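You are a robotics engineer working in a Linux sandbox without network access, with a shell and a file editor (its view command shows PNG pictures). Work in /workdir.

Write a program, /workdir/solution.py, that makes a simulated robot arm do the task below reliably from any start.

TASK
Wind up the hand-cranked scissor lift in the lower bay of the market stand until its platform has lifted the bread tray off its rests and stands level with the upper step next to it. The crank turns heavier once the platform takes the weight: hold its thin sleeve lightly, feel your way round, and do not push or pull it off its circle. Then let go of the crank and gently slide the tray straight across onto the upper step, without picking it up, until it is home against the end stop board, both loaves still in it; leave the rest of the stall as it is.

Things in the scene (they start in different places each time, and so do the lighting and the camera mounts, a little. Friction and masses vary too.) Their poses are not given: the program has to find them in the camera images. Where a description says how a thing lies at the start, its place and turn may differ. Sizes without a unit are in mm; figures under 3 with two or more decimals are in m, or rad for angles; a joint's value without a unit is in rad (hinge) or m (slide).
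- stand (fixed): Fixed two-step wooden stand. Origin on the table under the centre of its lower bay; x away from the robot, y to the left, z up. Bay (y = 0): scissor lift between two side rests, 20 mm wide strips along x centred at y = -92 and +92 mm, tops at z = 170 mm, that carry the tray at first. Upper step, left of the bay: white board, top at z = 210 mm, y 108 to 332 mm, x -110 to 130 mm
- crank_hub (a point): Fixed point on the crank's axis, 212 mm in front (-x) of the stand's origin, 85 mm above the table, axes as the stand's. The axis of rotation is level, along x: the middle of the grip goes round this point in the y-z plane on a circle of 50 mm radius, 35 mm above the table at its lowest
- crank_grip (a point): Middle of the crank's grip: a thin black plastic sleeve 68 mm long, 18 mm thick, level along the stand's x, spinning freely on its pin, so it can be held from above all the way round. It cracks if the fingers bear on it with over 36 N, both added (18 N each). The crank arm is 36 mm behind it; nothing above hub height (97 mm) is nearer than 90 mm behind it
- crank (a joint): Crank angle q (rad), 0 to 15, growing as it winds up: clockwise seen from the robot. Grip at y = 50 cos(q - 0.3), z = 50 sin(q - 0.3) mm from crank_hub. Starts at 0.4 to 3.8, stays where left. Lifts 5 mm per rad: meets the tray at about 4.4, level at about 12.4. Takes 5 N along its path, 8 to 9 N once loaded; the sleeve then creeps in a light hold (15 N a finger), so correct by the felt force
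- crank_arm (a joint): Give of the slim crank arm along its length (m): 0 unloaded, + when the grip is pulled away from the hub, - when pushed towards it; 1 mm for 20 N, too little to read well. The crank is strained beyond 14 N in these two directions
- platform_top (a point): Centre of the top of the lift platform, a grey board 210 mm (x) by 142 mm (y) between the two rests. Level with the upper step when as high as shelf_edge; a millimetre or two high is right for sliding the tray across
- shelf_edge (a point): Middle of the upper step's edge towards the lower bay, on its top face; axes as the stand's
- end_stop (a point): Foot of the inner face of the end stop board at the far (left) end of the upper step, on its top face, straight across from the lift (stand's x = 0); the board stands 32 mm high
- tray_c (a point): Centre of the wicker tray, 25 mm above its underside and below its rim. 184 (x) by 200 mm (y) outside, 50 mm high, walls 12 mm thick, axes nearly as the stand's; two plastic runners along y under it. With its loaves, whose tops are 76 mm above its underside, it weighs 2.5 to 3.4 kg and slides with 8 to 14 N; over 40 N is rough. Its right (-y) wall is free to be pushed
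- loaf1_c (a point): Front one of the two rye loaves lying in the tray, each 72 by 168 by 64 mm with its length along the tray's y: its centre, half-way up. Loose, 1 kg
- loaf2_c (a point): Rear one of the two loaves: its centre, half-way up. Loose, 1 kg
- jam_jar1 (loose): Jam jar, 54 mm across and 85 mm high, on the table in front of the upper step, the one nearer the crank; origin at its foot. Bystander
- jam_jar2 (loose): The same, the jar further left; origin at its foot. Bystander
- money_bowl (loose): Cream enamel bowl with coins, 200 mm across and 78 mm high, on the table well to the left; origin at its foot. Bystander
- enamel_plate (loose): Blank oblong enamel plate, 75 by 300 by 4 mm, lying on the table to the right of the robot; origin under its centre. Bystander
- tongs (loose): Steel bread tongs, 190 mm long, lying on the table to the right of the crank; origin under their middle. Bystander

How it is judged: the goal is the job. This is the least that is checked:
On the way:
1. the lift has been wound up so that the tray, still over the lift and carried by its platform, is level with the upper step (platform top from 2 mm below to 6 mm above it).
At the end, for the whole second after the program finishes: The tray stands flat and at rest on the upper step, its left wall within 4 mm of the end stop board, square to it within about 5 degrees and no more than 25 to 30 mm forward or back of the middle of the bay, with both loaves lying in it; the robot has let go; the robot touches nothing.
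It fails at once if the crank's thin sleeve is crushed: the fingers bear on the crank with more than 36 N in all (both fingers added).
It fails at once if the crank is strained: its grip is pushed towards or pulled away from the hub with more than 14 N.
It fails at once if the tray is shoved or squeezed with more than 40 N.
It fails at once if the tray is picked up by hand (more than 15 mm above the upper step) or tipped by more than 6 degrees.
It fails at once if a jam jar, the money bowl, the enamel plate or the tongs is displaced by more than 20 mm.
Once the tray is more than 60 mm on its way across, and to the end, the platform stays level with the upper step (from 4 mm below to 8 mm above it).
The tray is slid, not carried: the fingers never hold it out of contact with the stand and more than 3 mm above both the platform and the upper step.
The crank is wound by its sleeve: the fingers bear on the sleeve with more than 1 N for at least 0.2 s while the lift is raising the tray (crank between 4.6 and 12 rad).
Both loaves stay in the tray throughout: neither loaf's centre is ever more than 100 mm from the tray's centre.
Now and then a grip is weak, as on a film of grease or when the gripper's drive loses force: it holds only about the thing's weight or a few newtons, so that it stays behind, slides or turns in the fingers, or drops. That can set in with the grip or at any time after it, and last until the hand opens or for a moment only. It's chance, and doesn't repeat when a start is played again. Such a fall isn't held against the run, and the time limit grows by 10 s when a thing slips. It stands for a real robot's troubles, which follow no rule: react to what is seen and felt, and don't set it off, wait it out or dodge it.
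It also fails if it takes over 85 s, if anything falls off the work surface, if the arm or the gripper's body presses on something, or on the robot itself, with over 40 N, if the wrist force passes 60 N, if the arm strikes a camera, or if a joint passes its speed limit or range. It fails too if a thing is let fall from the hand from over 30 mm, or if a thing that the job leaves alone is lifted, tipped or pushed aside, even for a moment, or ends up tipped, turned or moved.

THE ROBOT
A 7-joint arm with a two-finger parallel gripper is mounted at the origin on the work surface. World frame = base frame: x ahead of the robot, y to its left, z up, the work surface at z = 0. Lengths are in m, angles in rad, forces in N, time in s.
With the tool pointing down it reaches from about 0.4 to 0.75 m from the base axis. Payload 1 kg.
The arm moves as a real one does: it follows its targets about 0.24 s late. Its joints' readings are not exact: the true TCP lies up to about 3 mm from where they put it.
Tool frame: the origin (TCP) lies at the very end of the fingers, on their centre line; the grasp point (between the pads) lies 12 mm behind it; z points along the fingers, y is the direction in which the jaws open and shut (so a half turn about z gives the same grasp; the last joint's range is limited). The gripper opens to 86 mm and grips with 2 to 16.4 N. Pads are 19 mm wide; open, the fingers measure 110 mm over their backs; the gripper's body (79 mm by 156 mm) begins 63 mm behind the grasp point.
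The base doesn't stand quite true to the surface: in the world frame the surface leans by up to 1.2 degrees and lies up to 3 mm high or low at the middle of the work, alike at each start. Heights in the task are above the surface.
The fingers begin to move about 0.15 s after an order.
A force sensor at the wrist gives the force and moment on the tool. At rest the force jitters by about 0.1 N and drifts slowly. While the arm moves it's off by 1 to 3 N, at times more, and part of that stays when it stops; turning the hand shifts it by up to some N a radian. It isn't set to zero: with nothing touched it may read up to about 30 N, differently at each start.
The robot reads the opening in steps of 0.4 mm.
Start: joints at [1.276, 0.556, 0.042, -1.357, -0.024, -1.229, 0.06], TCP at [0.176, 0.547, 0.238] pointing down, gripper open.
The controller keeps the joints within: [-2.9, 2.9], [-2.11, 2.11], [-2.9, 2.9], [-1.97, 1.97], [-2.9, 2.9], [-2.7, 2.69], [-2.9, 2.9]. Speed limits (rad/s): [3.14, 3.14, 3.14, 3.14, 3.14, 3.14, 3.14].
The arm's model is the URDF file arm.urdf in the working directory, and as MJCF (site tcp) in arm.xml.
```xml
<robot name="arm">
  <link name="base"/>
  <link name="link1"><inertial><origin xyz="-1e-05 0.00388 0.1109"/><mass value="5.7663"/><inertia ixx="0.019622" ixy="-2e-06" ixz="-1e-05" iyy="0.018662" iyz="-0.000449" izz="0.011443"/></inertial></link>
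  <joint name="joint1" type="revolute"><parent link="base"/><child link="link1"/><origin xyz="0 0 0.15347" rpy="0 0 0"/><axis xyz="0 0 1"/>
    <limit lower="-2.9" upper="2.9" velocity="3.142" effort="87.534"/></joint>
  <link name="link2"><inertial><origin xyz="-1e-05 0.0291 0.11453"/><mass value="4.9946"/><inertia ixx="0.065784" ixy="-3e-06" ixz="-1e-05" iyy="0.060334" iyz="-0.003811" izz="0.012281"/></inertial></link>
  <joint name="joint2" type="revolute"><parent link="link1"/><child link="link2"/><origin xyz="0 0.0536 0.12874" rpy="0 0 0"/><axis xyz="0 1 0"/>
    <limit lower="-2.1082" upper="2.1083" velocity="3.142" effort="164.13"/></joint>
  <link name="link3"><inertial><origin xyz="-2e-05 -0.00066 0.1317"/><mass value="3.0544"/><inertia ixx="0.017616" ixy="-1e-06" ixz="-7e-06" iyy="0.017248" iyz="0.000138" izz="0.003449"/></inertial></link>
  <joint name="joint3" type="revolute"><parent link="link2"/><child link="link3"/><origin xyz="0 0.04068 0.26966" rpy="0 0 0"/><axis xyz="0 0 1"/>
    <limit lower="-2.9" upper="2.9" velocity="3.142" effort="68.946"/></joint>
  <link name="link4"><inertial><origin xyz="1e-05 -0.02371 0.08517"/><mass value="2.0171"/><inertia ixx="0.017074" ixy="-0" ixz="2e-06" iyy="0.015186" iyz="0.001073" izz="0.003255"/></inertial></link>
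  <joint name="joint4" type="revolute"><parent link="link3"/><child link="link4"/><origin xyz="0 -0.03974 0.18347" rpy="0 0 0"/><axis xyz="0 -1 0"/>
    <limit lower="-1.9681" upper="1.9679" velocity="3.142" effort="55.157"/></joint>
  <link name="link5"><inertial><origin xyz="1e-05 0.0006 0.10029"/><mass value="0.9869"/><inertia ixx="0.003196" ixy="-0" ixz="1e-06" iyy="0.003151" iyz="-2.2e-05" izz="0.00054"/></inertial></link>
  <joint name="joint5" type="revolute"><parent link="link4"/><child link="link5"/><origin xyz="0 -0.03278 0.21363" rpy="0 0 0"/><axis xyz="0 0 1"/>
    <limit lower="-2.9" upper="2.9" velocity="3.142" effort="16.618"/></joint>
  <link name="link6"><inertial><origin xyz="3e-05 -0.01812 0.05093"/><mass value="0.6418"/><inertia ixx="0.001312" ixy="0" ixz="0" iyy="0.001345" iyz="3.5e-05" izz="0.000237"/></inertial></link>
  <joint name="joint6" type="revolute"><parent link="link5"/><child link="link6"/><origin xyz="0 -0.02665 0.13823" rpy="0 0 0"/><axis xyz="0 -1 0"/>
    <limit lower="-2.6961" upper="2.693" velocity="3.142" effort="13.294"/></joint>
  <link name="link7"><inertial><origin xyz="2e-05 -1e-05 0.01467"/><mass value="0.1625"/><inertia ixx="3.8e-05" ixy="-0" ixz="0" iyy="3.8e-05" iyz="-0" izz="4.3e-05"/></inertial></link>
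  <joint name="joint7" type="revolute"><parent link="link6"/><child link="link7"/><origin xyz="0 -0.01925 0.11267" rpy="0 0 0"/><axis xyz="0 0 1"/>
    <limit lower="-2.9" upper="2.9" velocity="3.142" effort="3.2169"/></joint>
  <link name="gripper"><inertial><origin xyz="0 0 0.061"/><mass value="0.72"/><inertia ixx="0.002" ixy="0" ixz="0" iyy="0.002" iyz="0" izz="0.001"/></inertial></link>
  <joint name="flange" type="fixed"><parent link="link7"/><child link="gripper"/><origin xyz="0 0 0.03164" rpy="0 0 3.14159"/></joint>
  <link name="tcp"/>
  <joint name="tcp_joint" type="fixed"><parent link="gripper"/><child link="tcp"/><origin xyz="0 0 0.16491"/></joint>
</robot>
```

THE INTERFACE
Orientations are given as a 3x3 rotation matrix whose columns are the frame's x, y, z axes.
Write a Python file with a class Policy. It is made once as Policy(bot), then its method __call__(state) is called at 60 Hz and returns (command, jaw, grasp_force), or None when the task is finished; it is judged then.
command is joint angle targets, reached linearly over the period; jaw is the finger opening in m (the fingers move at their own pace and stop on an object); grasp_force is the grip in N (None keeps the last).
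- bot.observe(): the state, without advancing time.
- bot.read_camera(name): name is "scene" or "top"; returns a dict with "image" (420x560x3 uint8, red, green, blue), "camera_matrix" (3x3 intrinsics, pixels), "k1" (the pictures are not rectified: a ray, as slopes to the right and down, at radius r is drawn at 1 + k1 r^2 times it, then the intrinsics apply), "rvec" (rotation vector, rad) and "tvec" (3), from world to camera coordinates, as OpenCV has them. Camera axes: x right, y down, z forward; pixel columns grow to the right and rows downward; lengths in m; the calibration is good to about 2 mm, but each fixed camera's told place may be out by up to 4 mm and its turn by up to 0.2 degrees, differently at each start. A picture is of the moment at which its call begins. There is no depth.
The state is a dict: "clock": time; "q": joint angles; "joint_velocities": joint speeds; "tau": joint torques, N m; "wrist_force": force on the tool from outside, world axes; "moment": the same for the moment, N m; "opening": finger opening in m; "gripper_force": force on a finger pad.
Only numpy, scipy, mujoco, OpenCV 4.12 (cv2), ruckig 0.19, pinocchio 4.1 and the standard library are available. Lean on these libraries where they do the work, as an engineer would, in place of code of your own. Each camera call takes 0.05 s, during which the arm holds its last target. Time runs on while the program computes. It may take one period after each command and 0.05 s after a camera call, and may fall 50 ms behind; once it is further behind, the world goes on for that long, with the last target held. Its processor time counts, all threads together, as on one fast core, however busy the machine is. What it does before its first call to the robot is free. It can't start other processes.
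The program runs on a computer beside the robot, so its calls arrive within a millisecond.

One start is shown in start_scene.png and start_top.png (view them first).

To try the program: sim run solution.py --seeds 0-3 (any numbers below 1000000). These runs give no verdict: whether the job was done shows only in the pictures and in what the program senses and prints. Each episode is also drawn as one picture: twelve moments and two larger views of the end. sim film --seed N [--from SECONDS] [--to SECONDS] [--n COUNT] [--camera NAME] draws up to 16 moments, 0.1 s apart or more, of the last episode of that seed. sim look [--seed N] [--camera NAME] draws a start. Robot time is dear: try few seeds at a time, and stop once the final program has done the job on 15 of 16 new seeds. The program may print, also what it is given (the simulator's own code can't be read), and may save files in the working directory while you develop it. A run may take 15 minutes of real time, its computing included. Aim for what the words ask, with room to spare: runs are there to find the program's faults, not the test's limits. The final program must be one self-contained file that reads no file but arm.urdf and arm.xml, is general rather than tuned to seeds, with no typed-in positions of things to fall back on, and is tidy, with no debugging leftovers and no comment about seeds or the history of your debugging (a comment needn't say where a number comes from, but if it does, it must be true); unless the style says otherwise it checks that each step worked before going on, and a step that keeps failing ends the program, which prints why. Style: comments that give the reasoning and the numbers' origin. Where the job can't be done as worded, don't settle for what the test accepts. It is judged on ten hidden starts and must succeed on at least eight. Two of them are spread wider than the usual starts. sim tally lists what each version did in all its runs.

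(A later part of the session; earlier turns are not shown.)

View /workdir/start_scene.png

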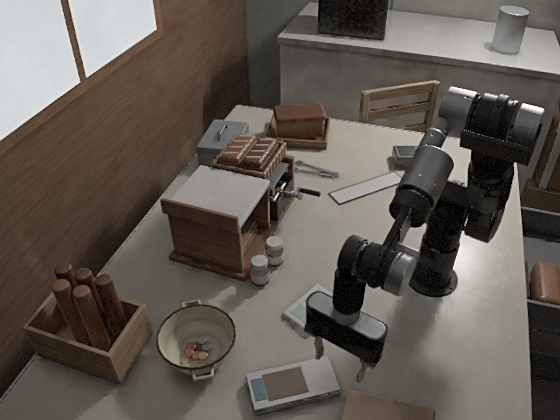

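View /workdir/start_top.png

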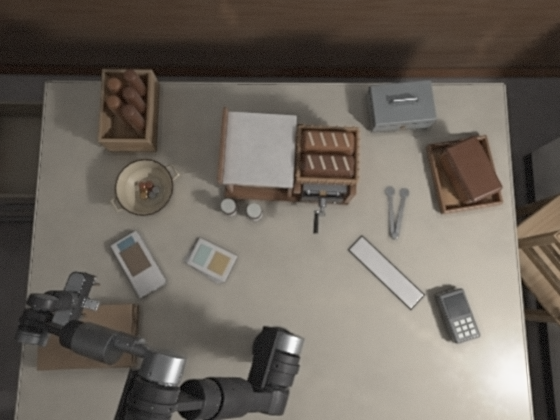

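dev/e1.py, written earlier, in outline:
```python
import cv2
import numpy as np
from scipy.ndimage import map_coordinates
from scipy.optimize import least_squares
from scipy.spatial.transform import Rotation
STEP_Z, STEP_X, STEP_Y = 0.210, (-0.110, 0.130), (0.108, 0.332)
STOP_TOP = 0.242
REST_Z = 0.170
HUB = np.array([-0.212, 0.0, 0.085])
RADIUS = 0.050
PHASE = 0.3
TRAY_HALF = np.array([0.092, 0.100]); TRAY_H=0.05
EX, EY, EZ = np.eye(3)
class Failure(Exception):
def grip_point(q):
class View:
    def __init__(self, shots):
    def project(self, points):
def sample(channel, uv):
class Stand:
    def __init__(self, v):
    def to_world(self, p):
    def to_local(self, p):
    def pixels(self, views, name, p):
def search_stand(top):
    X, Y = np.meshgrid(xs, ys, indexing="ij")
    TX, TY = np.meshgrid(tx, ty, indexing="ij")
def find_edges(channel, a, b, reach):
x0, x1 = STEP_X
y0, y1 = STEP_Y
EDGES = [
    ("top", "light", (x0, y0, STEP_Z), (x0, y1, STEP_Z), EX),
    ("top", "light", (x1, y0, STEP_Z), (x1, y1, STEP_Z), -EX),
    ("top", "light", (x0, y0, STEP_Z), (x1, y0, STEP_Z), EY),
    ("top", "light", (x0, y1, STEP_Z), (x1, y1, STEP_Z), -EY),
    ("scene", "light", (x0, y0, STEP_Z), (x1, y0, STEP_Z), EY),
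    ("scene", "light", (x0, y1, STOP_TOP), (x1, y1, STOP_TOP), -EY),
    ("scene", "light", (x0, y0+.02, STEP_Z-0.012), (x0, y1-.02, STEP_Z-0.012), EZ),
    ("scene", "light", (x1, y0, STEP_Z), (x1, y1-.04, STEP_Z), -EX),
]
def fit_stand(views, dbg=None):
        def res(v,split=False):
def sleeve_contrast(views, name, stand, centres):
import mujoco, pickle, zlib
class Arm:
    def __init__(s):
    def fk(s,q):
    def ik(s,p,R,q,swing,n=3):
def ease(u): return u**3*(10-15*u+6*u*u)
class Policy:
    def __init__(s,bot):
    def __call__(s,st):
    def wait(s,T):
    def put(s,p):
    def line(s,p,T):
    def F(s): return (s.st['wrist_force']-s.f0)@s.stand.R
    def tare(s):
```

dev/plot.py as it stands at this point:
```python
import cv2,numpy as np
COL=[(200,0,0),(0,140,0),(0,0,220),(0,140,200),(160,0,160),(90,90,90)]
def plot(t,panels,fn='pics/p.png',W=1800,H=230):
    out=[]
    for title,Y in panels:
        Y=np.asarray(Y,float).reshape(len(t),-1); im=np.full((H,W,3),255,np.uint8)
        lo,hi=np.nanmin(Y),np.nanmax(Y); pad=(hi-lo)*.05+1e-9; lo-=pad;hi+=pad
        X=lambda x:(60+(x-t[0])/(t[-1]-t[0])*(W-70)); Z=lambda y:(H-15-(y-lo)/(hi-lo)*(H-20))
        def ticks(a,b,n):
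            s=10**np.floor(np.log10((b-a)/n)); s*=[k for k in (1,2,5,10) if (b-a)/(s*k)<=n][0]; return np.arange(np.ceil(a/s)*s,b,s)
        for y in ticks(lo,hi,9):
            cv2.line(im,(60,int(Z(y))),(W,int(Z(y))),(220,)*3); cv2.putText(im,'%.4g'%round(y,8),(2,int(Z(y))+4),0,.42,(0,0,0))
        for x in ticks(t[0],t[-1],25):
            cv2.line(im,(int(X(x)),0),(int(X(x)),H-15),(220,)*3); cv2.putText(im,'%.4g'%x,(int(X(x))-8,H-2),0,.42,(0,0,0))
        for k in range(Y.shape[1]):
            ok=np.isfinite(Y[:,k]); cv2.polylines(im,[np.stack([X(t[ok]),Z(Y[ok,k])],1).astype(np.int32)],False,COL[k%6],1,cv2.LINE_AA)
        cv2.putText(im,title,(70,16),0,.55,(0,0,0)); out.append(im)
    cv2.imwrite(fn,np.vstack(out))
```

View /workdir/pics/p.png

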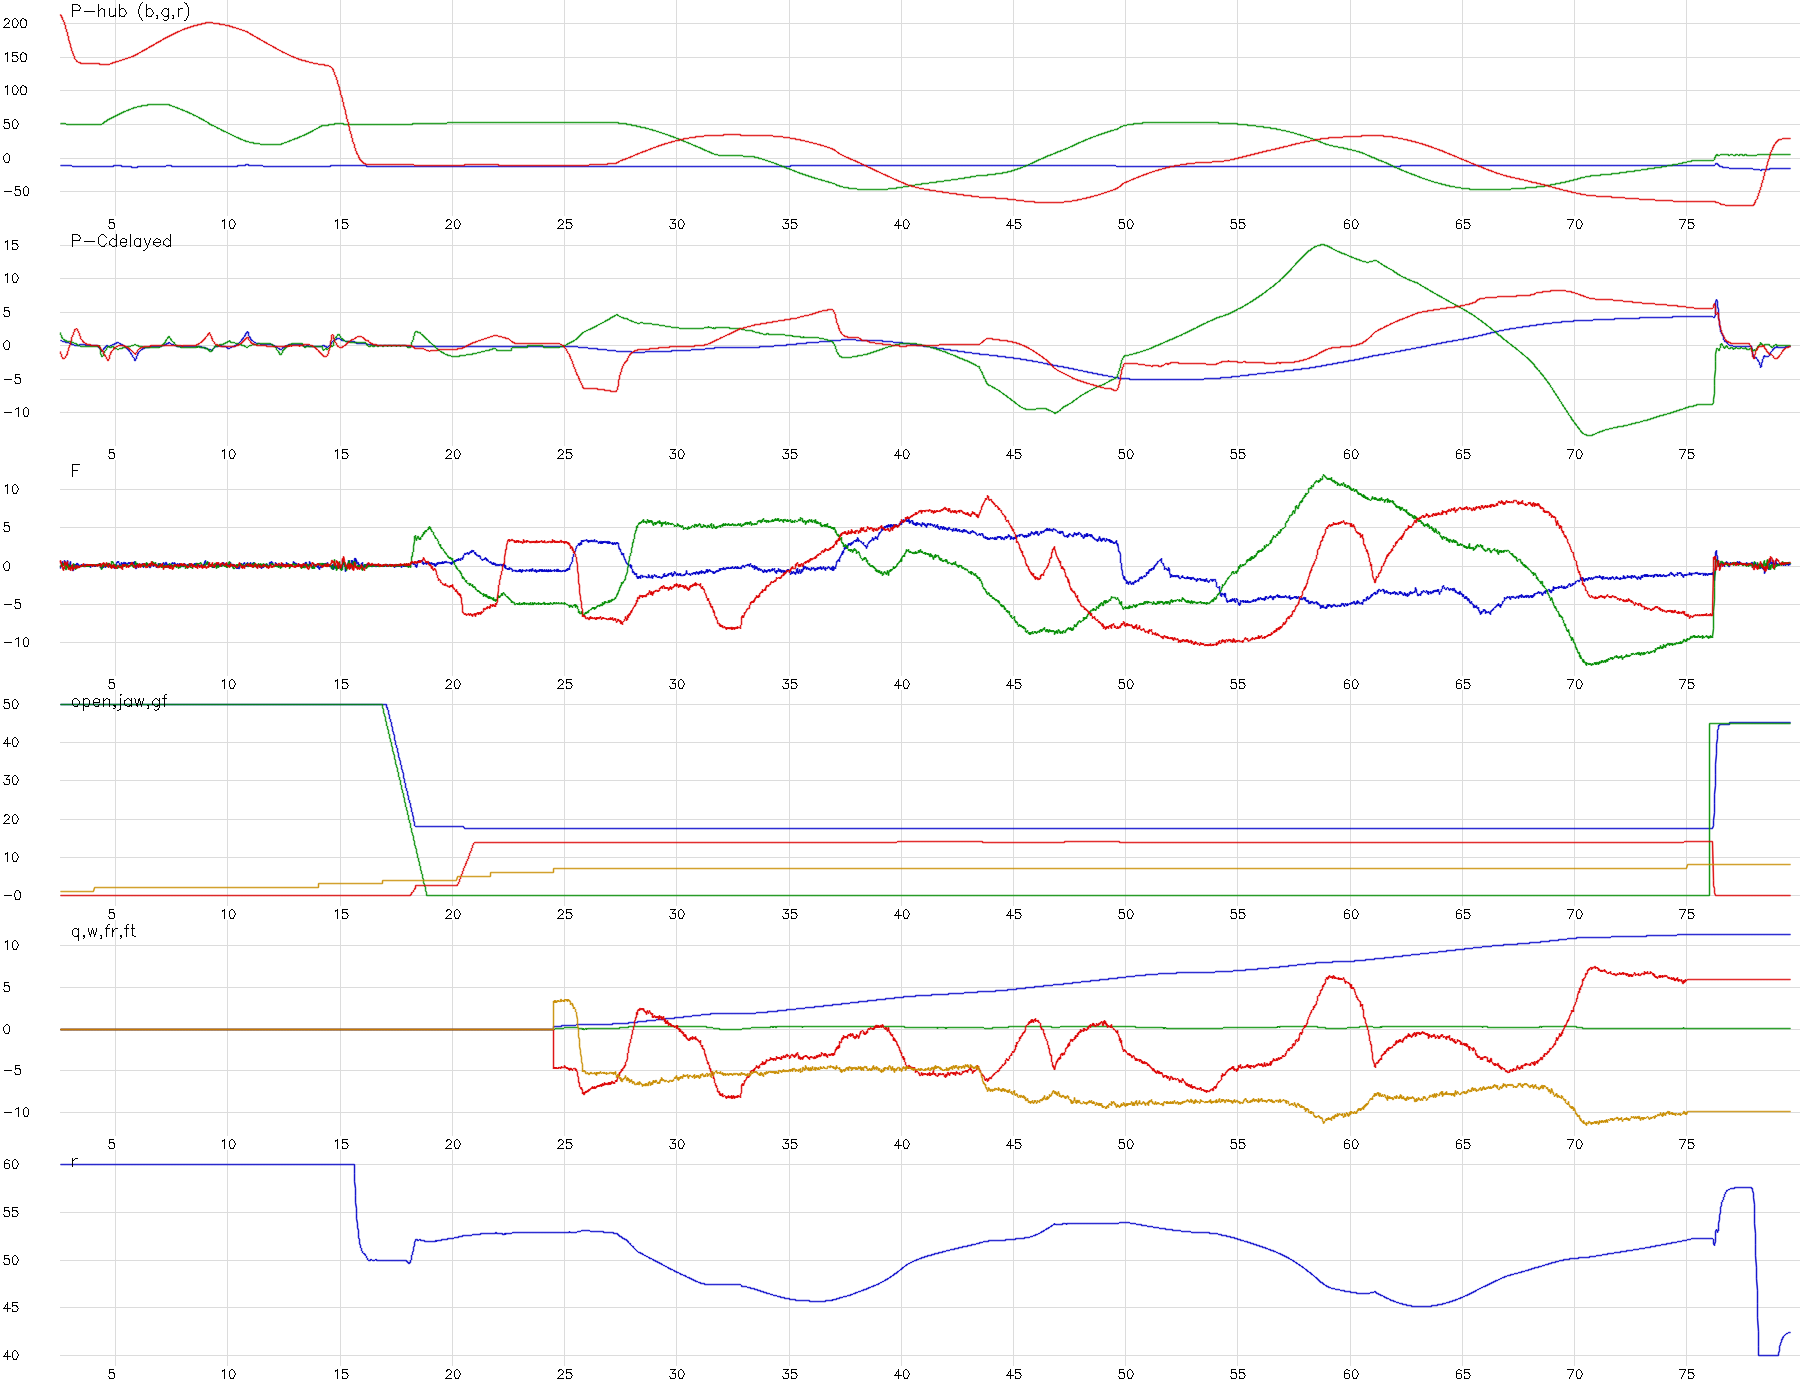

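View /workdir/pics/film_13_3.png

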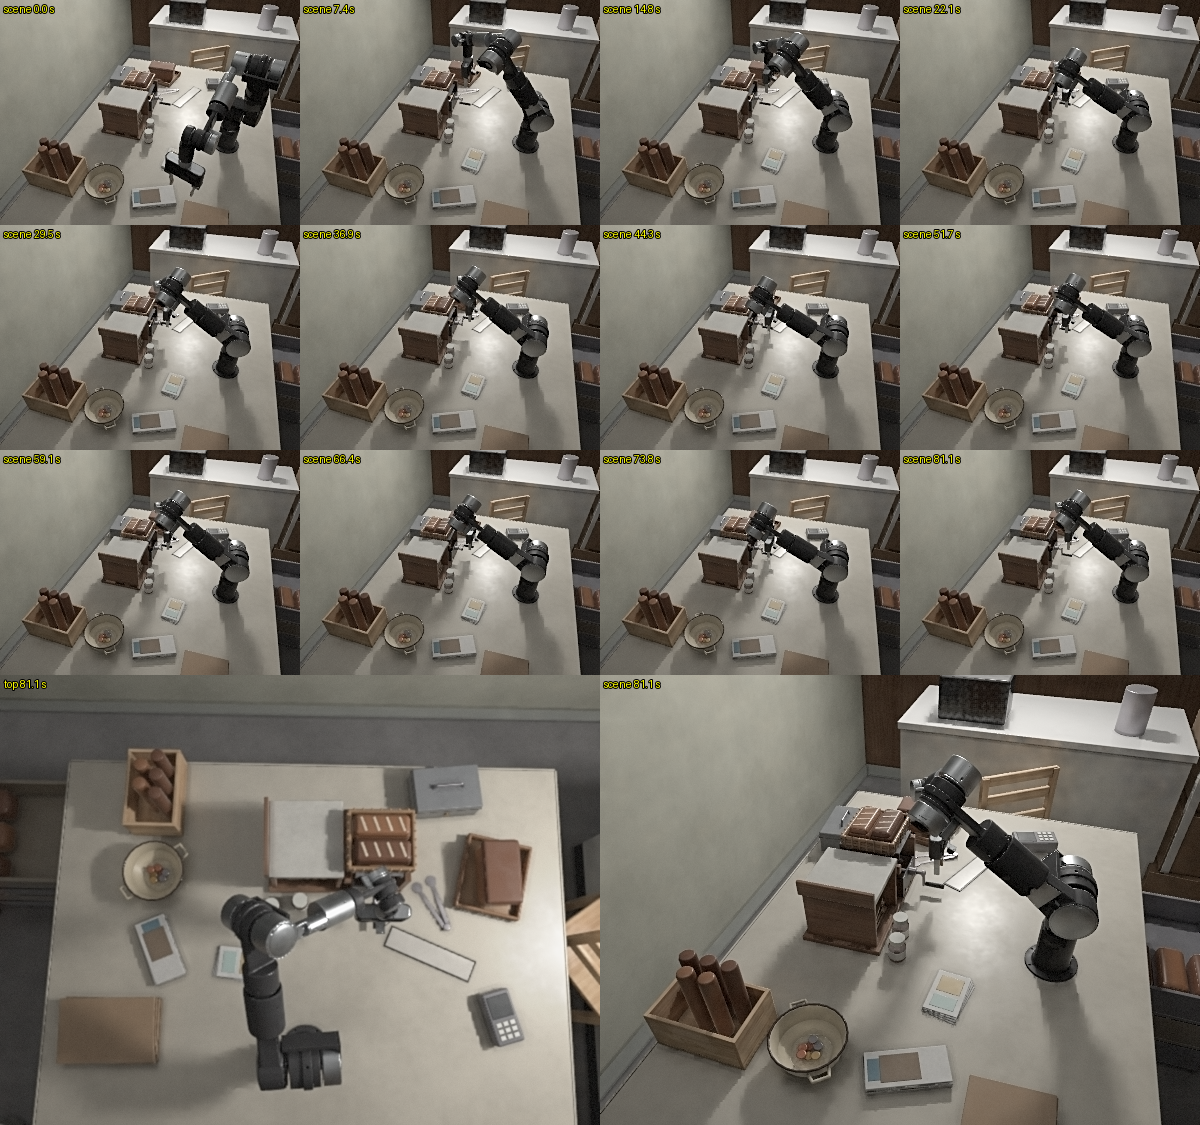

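```bash
cd /workdir; cat > dev/a2.py <<'E'
import sys; sys.path.insert(0,'dev')
from e1 import *; from plot import plot
np.set_printoptions(precision=3,suppress=True,linewidth=200)
L,v,q0=pickle.load(open('data/e1.pkl','rb')); S=Stand(v); A=Arm()
g=lambda k:np.array([l[k] for l in L])
t=g('clock');Q=g('q');C=g('cmd');ph=g('ph');F=g('wrist_force');M=g('moment');i0=np.where(ph==4)[0][0];F-=F[i0-15:i0].mean(0);M-=M[i0-15:i0].mean(0)
G=[];TE=[];J=np.zeros((6,7))
for q,f,m in zip(Q,F,M):
    A.d.qpos[:]=q;mujoco.mj_forward(A.m,A.d);G.append(A.d.qfrc_bias.copy());mujoco.mj_jacSite(A.m,A.d,J[:3],J[3:],0);TE.append(J[:3].T@f)
G=np.array(G);TE=np.array(TE);T=g('tau')-G
Cd=np.stack([np.interp(t-.24,t,c) for c in C.T],1);E=Cd-Q
m=t>3
V=np.gradient(Q,t,axis=0)
plot(t[m],[('j%d e(mrad) tau-g -ext vel*100'%(j+1),np.c_[E[:,j]*1e3/[3,3,3,3,10,10,10][j],T[:,j],-TE[:,j],np.clip(V[:,j]*30,-3,3)][m]) for j in range(6)],H=260)
P=S.to_local(np.array([A.fk(q)[0] for q in Q]))-HUB
m=(t>28)&(t<75)
r=least_squares(lambda c:np.linalg.norm(P[m,1:]-c[:2],axis=1)-c[2],[0,0,.05]);print(r.x*1e3,r.fun.std()*1e3)
ang=np.unwrap(np.arctan2(P[m,2]-r.x[1],P[m,1]-r.x[0]))+.3
Rv=np.array([Rotation.from_matrix(S.R.T@A.fk(q)[1]@np.diag([1.,-1,-1])).as_rotvec() for q in Q[m]])
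f=F[m]@S.R;a=ang-.3
plot(t[m],[('res',r.fun*1e3),('ang',np.c_[ang,g('x')[m,0]]),('rot',Rv*1e3),('fr ft',np.c_[f[:,1]*np.cos(a)+f[:,2]*np.sin(a),f[:,2]*np.cos(a)-f[:,1]*np.sin(a)]),('M',M[m]@S.R),('gf',g('gripper_force')[m])],fn='pics/p2.png')
E
python dev/a2.py
```

View /workdir/pics/p.png

View /workdir/pics/p2.png

```text
[  2.9   -16.271  49.963] 0.42415264961596777
```

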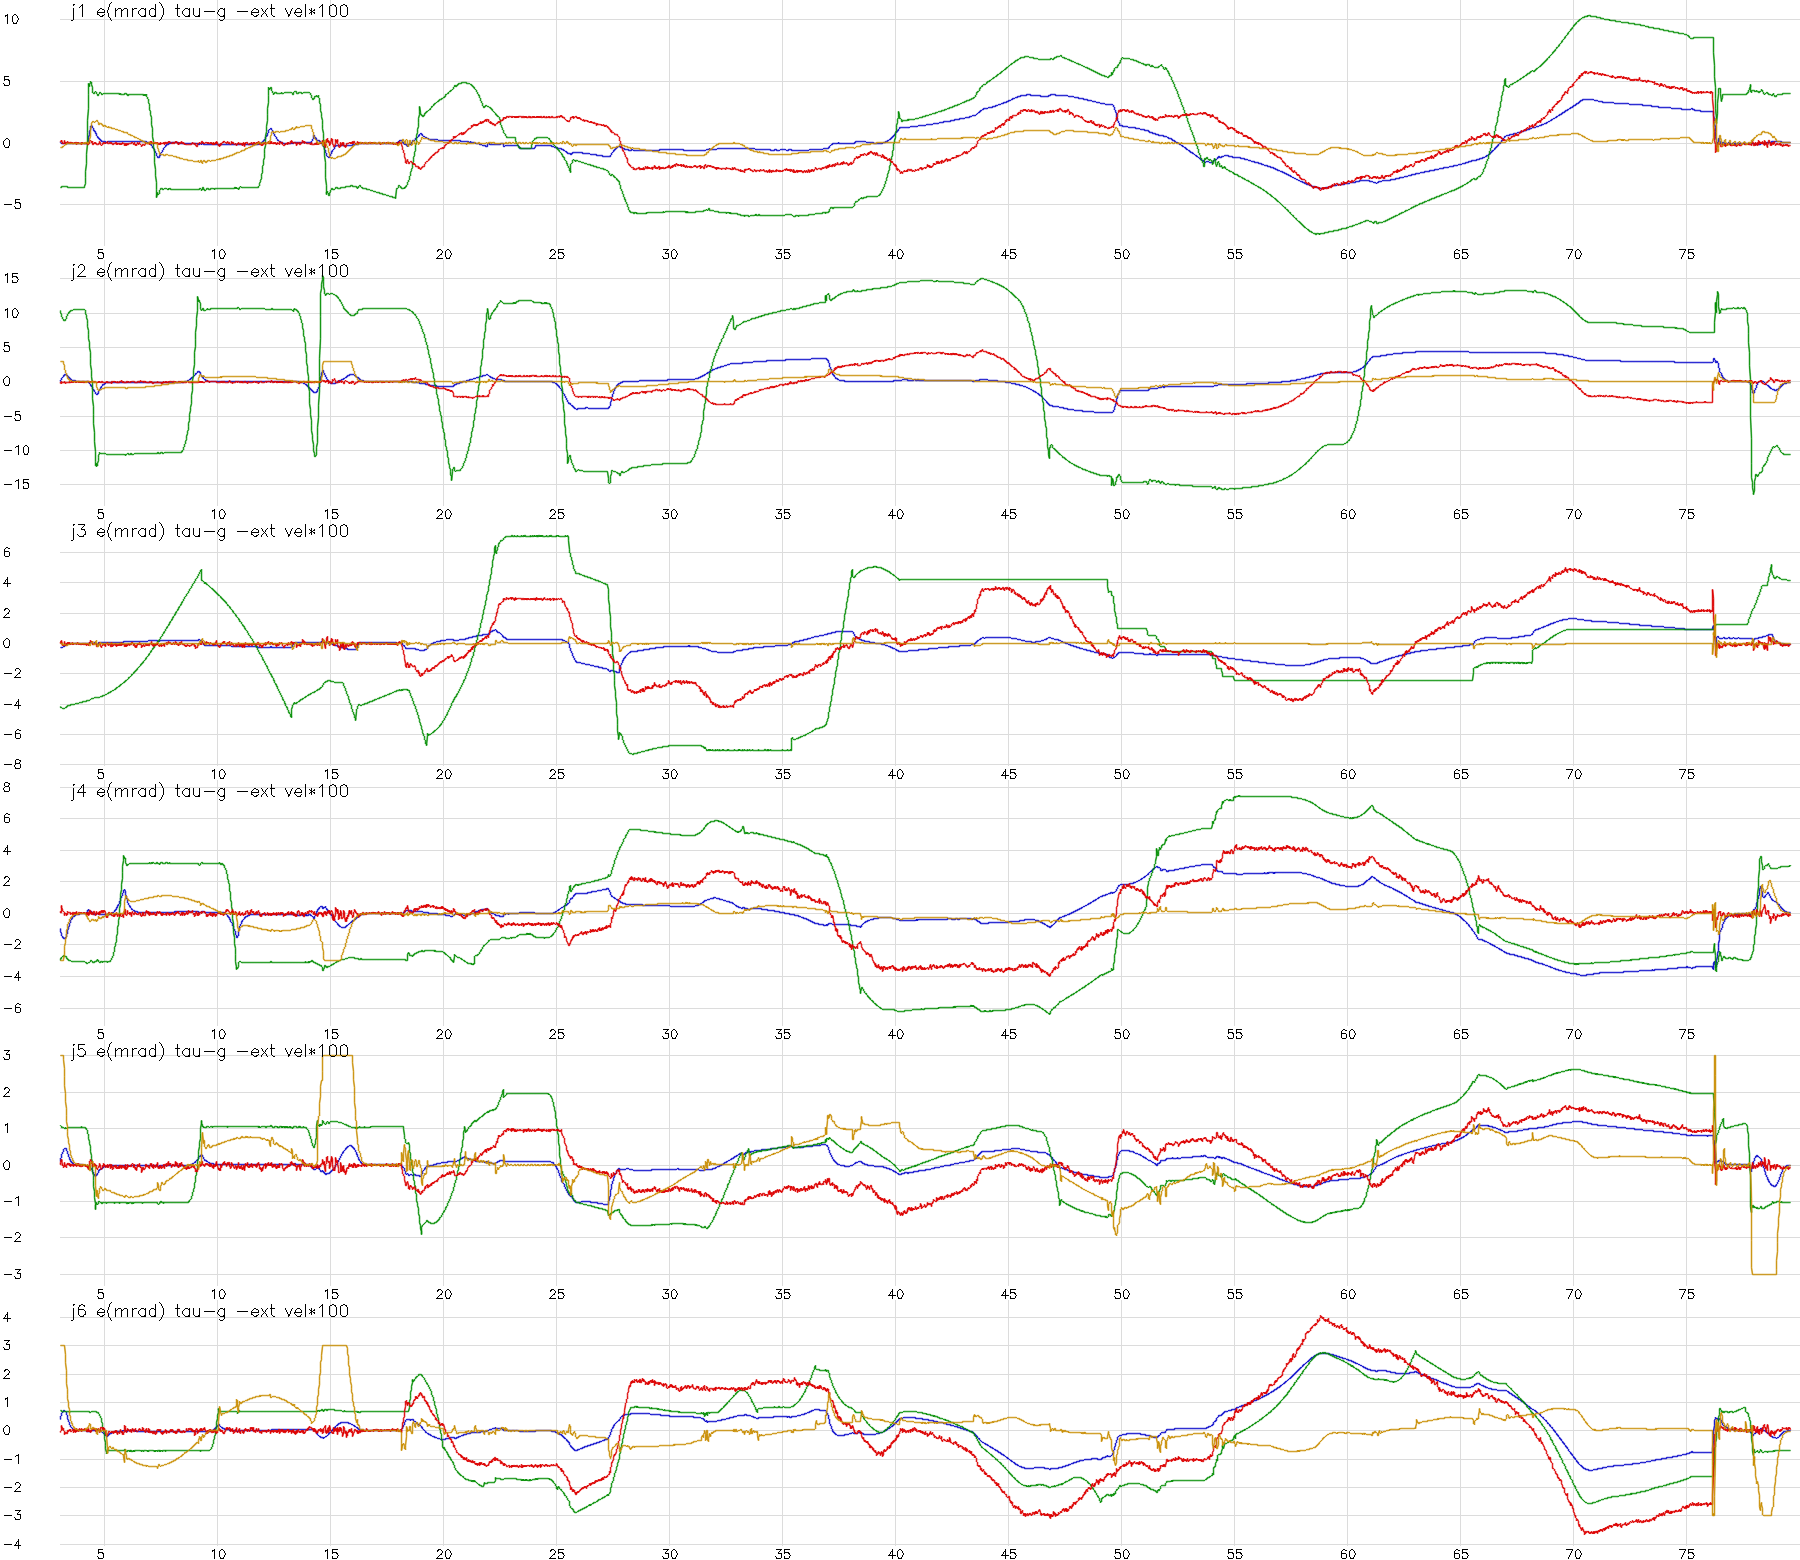

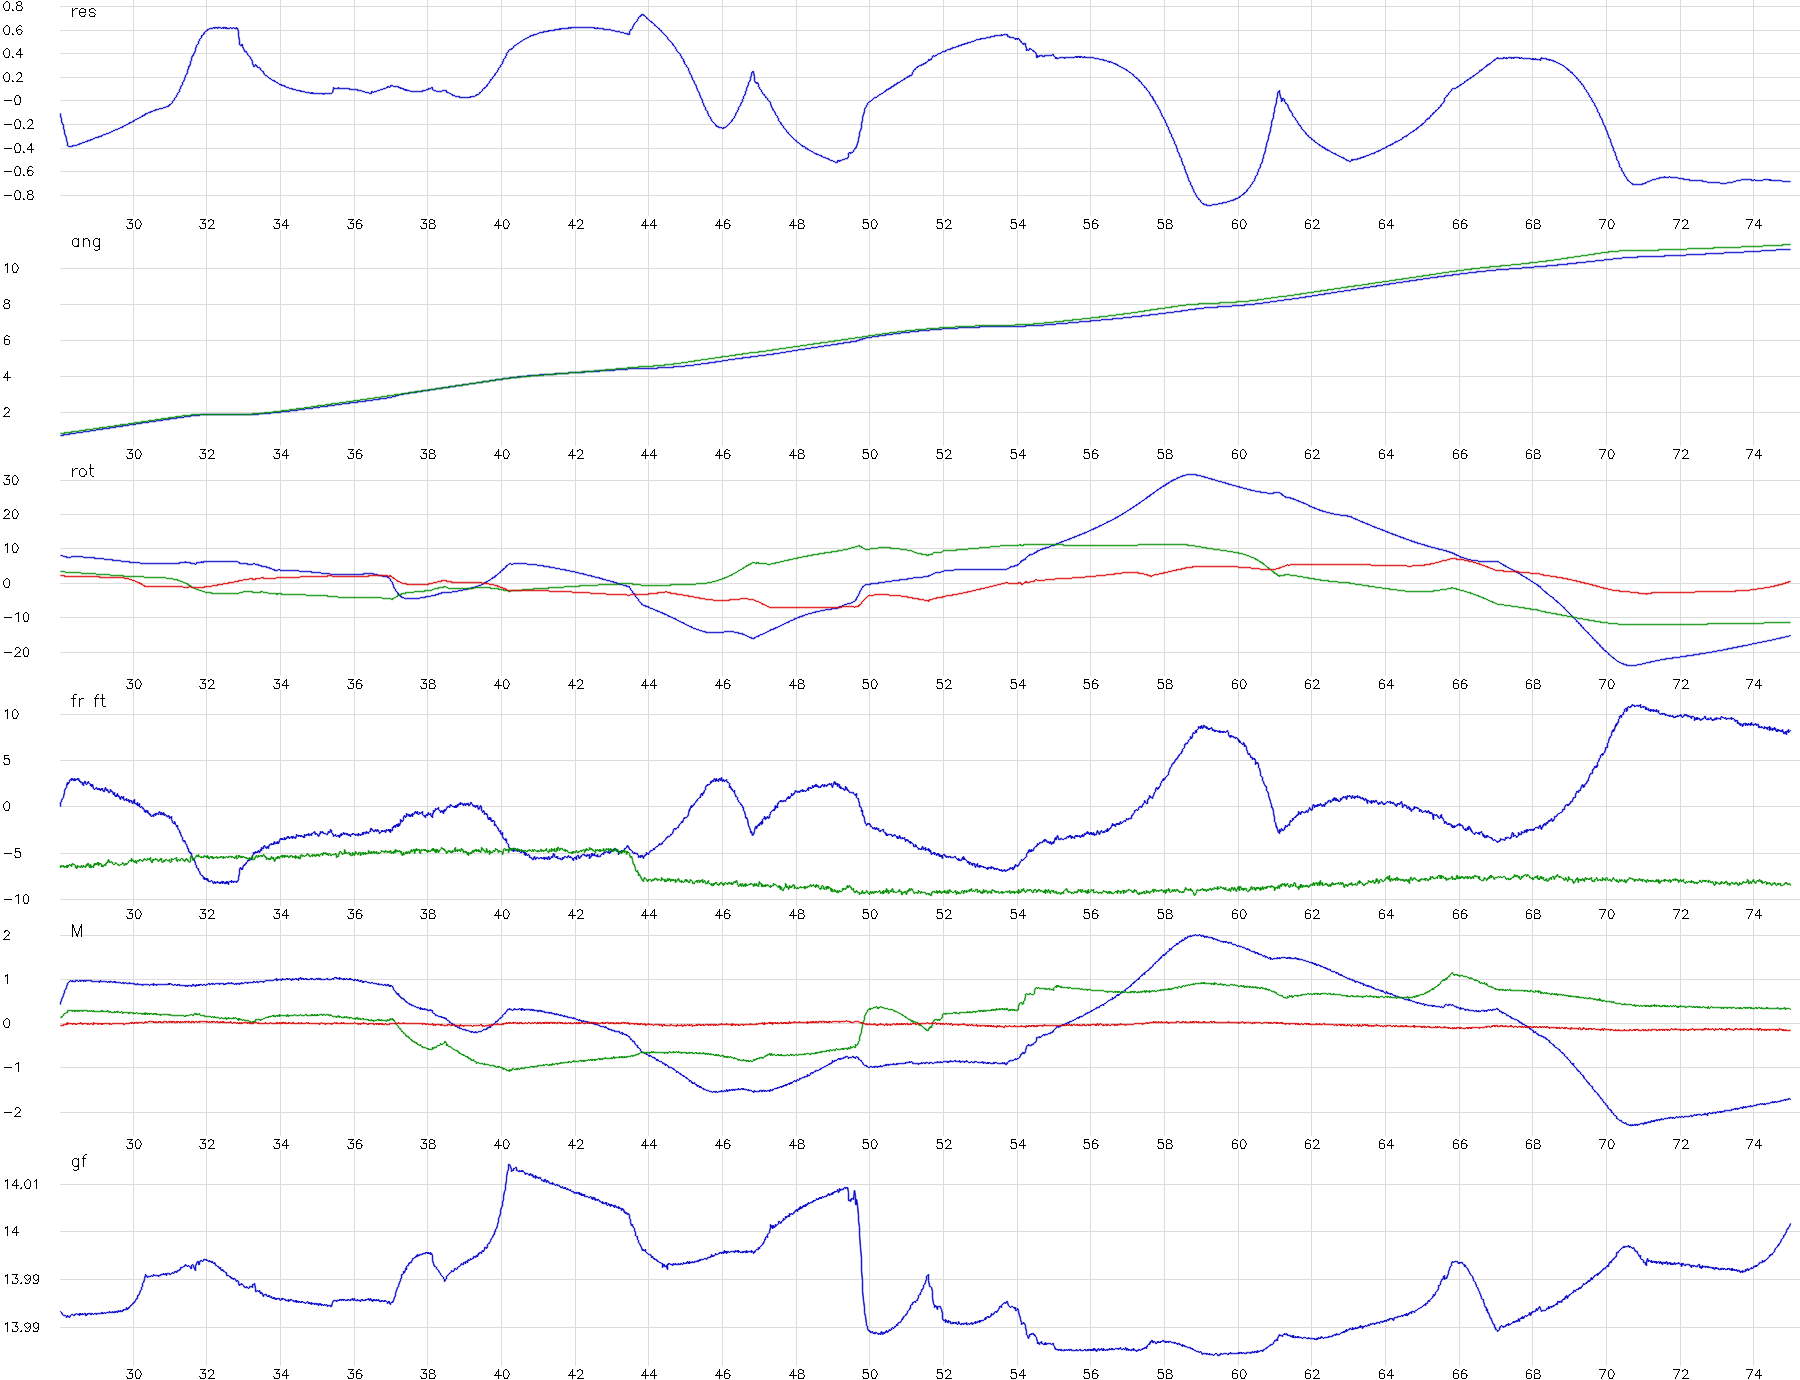

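```bash
cd /workdir; cat > dev/a3.py <<'E'
exec(open('dev/a2.py').read().split("m=t>3")[0])
TE2=[]
for q,f,m in zip(Q,F,M):
    A.d.qpos[:]=q;mujoco.mj_forward(A.m,A.d);mujoco.mj_jacSite(A.m,A.d,J[:3],J[3:],0);TE2.append(J[:3].T@f)
V=np.gradient(Q,t,axis=0)
for j in range(7):
    out=[]
    for a,b in ((25,27),(33,36.5),(44,49),(51,58),(58,66),(66,75)):
        m=(t>a)&(t<b); X=np.c_[E[m,j],TE[m,j],np.ones(m.sum())]
        c=np.linalg.lstsq(X,T[m,j],rcond=None)[0]; out.append('%6.0f %5.2f %6.2f (%.2f)'%(*c,(X@c-T[m,j]).std()))
    print(j+1,' | '.join(out))
m=(t>3.9)&(t<5.5)
m2=(t>0)&(t<3.5)
plot(t[m2],[('j%d'%j,np.c_[np.gradient(C,t,axis=0)[m2,j],V[m2,j],np.gradient(Cd,t,axis=0)[m2,j]]) for j in (0,2)]+[('e',E[m2])],fn='pics/p2.png')
Kp=np.array([1000,2000,800,700,200,150,50])
m=t>16
plot(t[m],[('I%d, ext, e*Kp'%(j+1),np.c_[T[:,j]-Kp[j]*E[:,j],-TE[:,j],Kp[j]*E[:,j]][m]) for j in range(6)]+[('|F|',np.linalg.norm(F[m],axis=1))])
E
python dev/a3.py
```

View /workdir/pics/p.png

View /workdir/pics/p2.png

```text
1    769 -0.04   0.19 (0.13) |     19 -0.20  -5.38 (0.04) |    173 -0.74   2.97 (0.07) |   1231  0.03   3.29 (0.91) |    332 -0.57  -1.72 (0.08) |   1154  0.80   2.86 (0.17)
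2   2224  1.47   9.49 (0.56) |    818 -0.46   2.78 (0.04) |   2347  0.74  15.70 (0.58) |     25 -1.03 -10.70 (0.10) |   2410  0.82 -17.10 (0.55) |    596 -0.52   4.17 (0.06)
3    723  0.30   7.37 (0.10) |   1058  0.68  -8.16 (0.09) |     -4 -0.00   4.21 (0.00) |   -999 -1.45  -1.95 (0.53) |    874  0.58  -0.97 (0.09) |   1137  0.90  -0.19 (0.09)
4    682  0.80  -1.70 (0.09) |    446 -0.06   4.55 (0.07) |    288 -0.33  -4.37 (0.07) |    840 -1.49  -5.16 (0.44) |    741  0.68   4.21 (0.14) |    197 -0.34  -0.67 (0.07)
5    273  0.56   1.62 (0.09) |    174  0.10  -0.41 (0.02) |    394  1.13  -0.64 (0.05) |     34 -0.72  -0.93 (0.03) |    384  1.16  -0.00 (0.06) |    156 -0.09   0.63 (0.01)
6    145 -0.01  -1.87 (0.01) |    457  0.86   0.12 (0.06) |    349  1.19  -0.81 (0.06) |      9 -0.88  -0.83 (0.05) |    391  1.42  -2.40 (0.08) |    151  0.01  -0.49 (0.02)
7     89  0.00  -0.14 (0.02) |     18  0.00  -0.18 (0.00) |     48 -0.00   0.00 (0.02) |     83 -0.00   0.15 (0.08) |     37  0.00  -0.13 (0.00) |    127  0.00   0.27 (0.03)
```

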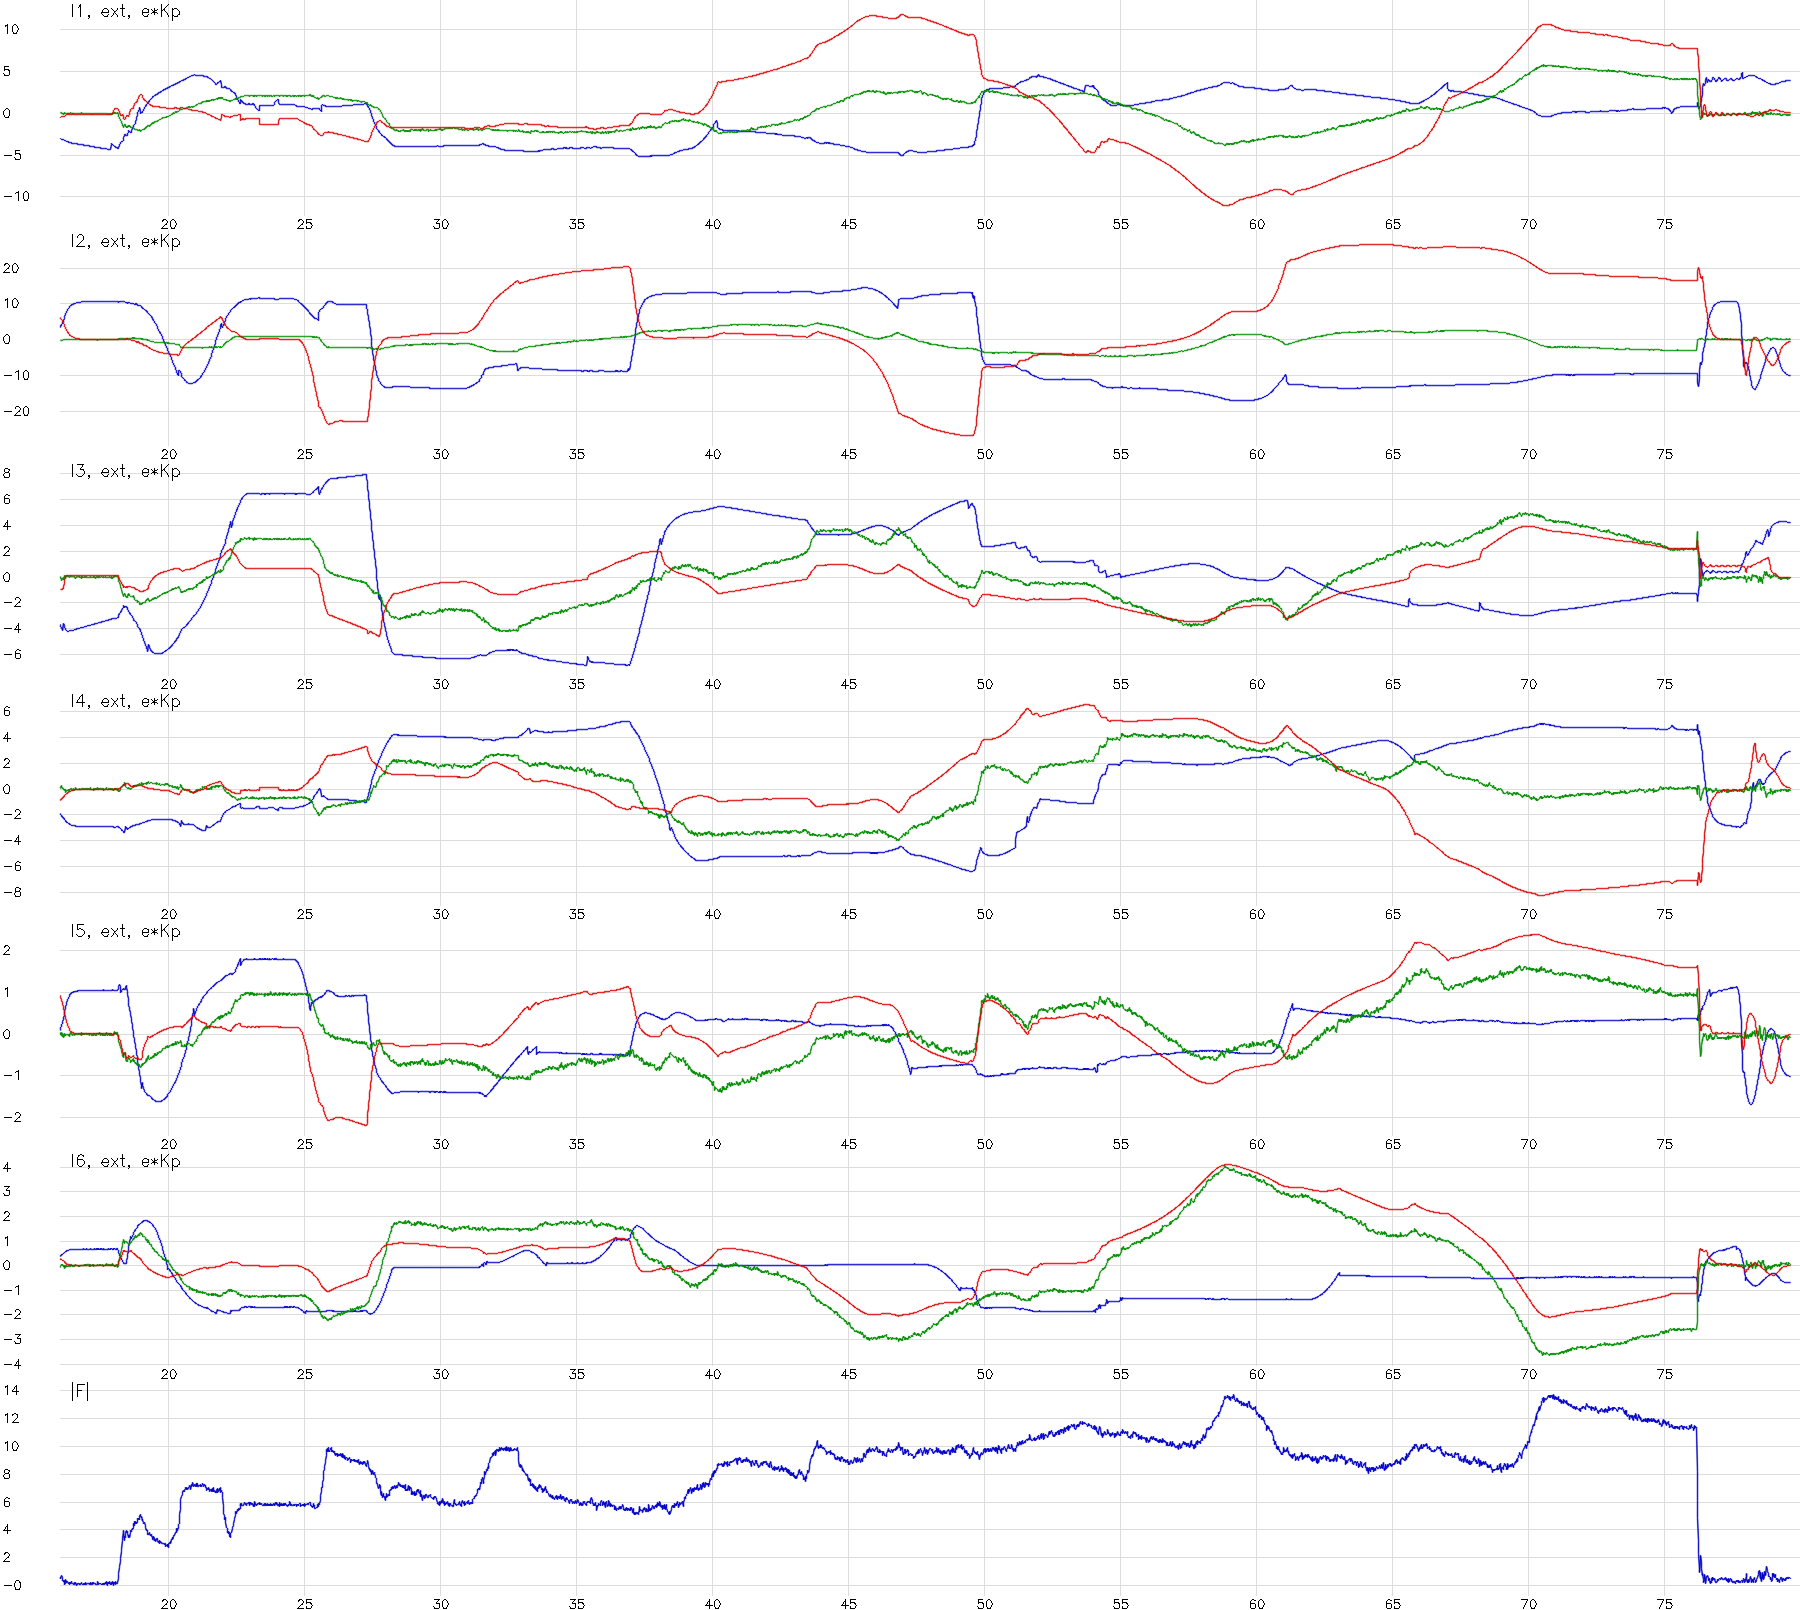

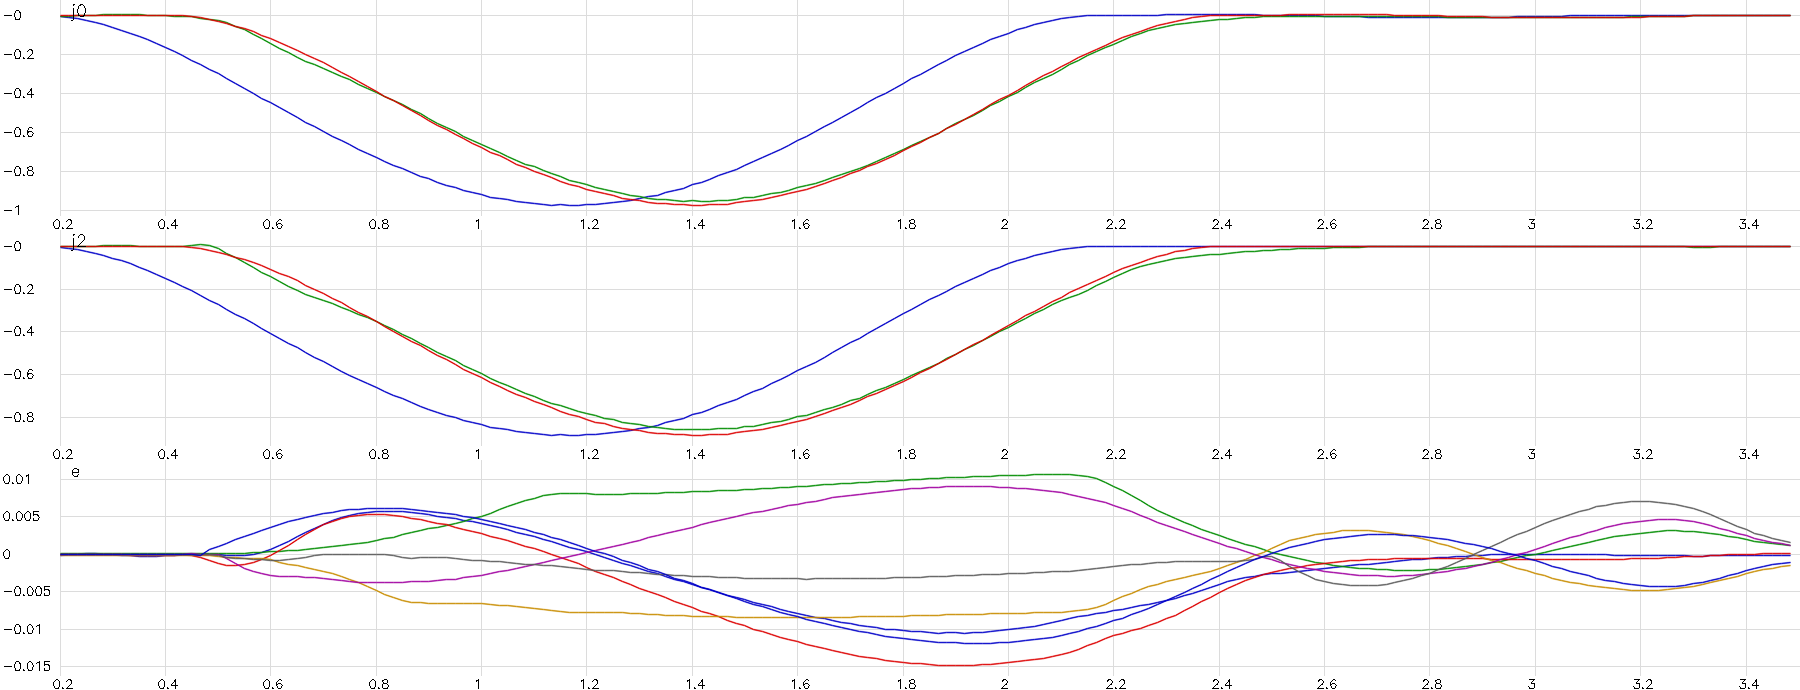

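```bash
cd /workdir; python - <<'E'
s=open('dev/e1_body.py').read()
a=s.index("        s.ph=1\n")
s=s[:a]+'''        s.jaw=0; s.force=8
        for (x,y,z) in [(-.26,0,0),(-.10,-.16,0),(-.05,.17,.21),(-.05,.29,.21),(.05,.17,.21)][:]:
            if y==-.16: x=-.2;y=-.12
            yield from s.line(np.array([x,y,.29]),1.2)
            yield from s.line(np.array([x,y,z+.012]),1.5 if z==0 else .7); yield from s.wait(.6); yield from s.tare()
            for i in range(300):
                s.put(s.p-EZ*.008*DT); yield
                if s.F()[2]>3: break
            p=s.arm.fk(s.st['q'])[0]; print((p*1e3).round(1),(S.to_local(p)*1e3).round(1),s.F().round(1))
            yield from s.line(np.array([x,y,.29]),1.2 if z==0 else .6)
'''
s=s.replace('data/e1.pkl','data/e2.pkl').replace("[(-.26,0,0),","[(-.28,0.0,0),")
open('dev/e2.py','w').write(open('dev/vis.py').read()+s)
E
sim run dev/e2.py --seeds 3,9
```

```text
seed 3: ran (29.63 s, 0.13 s of it while the program computed)
  peaks (forces smoothed over 0.04 s; joint_speed as a share of its limit): {'wrist_N': 8.38, 'joint_speed': 0.36}
  printed:
    [ 0.63721798 -0.21318821 -0.00196112 -0.01344921  0.01598808  0.012156
     -0.46444979  1.23888658 -0.75800076 -0.68877692] 0.36000000000000015
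    [ 357.3 -216.6    3.8] [-280.     0.     1.3] [-0.4  0.4  4.3]
    [ 438.8 -335.6    4.2] [-200.  -120.1    1.4] [-0.4  0.5  3.7]
    [588.6 -40.7 211.7] [-49.9 170.2 215.2] [-0.4  0.4  3.4]
    [587.1  79.3 210.9] [-50.  290.2 216.1] [-0.3  0.2  3.4]
    [688.6 -39.8 211.4] [ 50.  169.9 216.5] [-0.7 -0.1  3.7]
seed 9: ran (29.73 s, 0.47 s of it while the program computed)
  peaks (forces smoothed over 0.04 s; joint_speed as a share of its limit): {'wrist_N': 7.63, 'joint_speed': 0.38}
  printed:
    [ 0.67042781 -0.10437582 -0.00170658 -0.00900817 -0.00120234  0.07997822
     -0.33182249 -0.87599869  0.99502414  0.6732368 ] 1.340000000000001
    [ 391.4 -126.6    3.2] [-2.799e+02  1.000e-01  5.200e+00] [0.4 0.  3.2]
    [ 480.8 -240.     3.6] [-199.8 -120.1    4.5] [0.2 0.6 3.9]
    [606.7  63.2 211. ] [-49.9 170.2 214.3] [-0.6  0.4  3.3]
    [597.2 182.4 210.2] [-49.8 289.8 214.5] [-0.6 -0.2  3.6]
    [706.3  70.9 210.6] [ 50.1 170.  213.7] [-0.4 -0.1  3.7]
seed 3 drawn, picture: /workdir/pics/film_15_3.png
seed 9 drawn, picture: /workdir/pics/film_15_9.png
2 run
```

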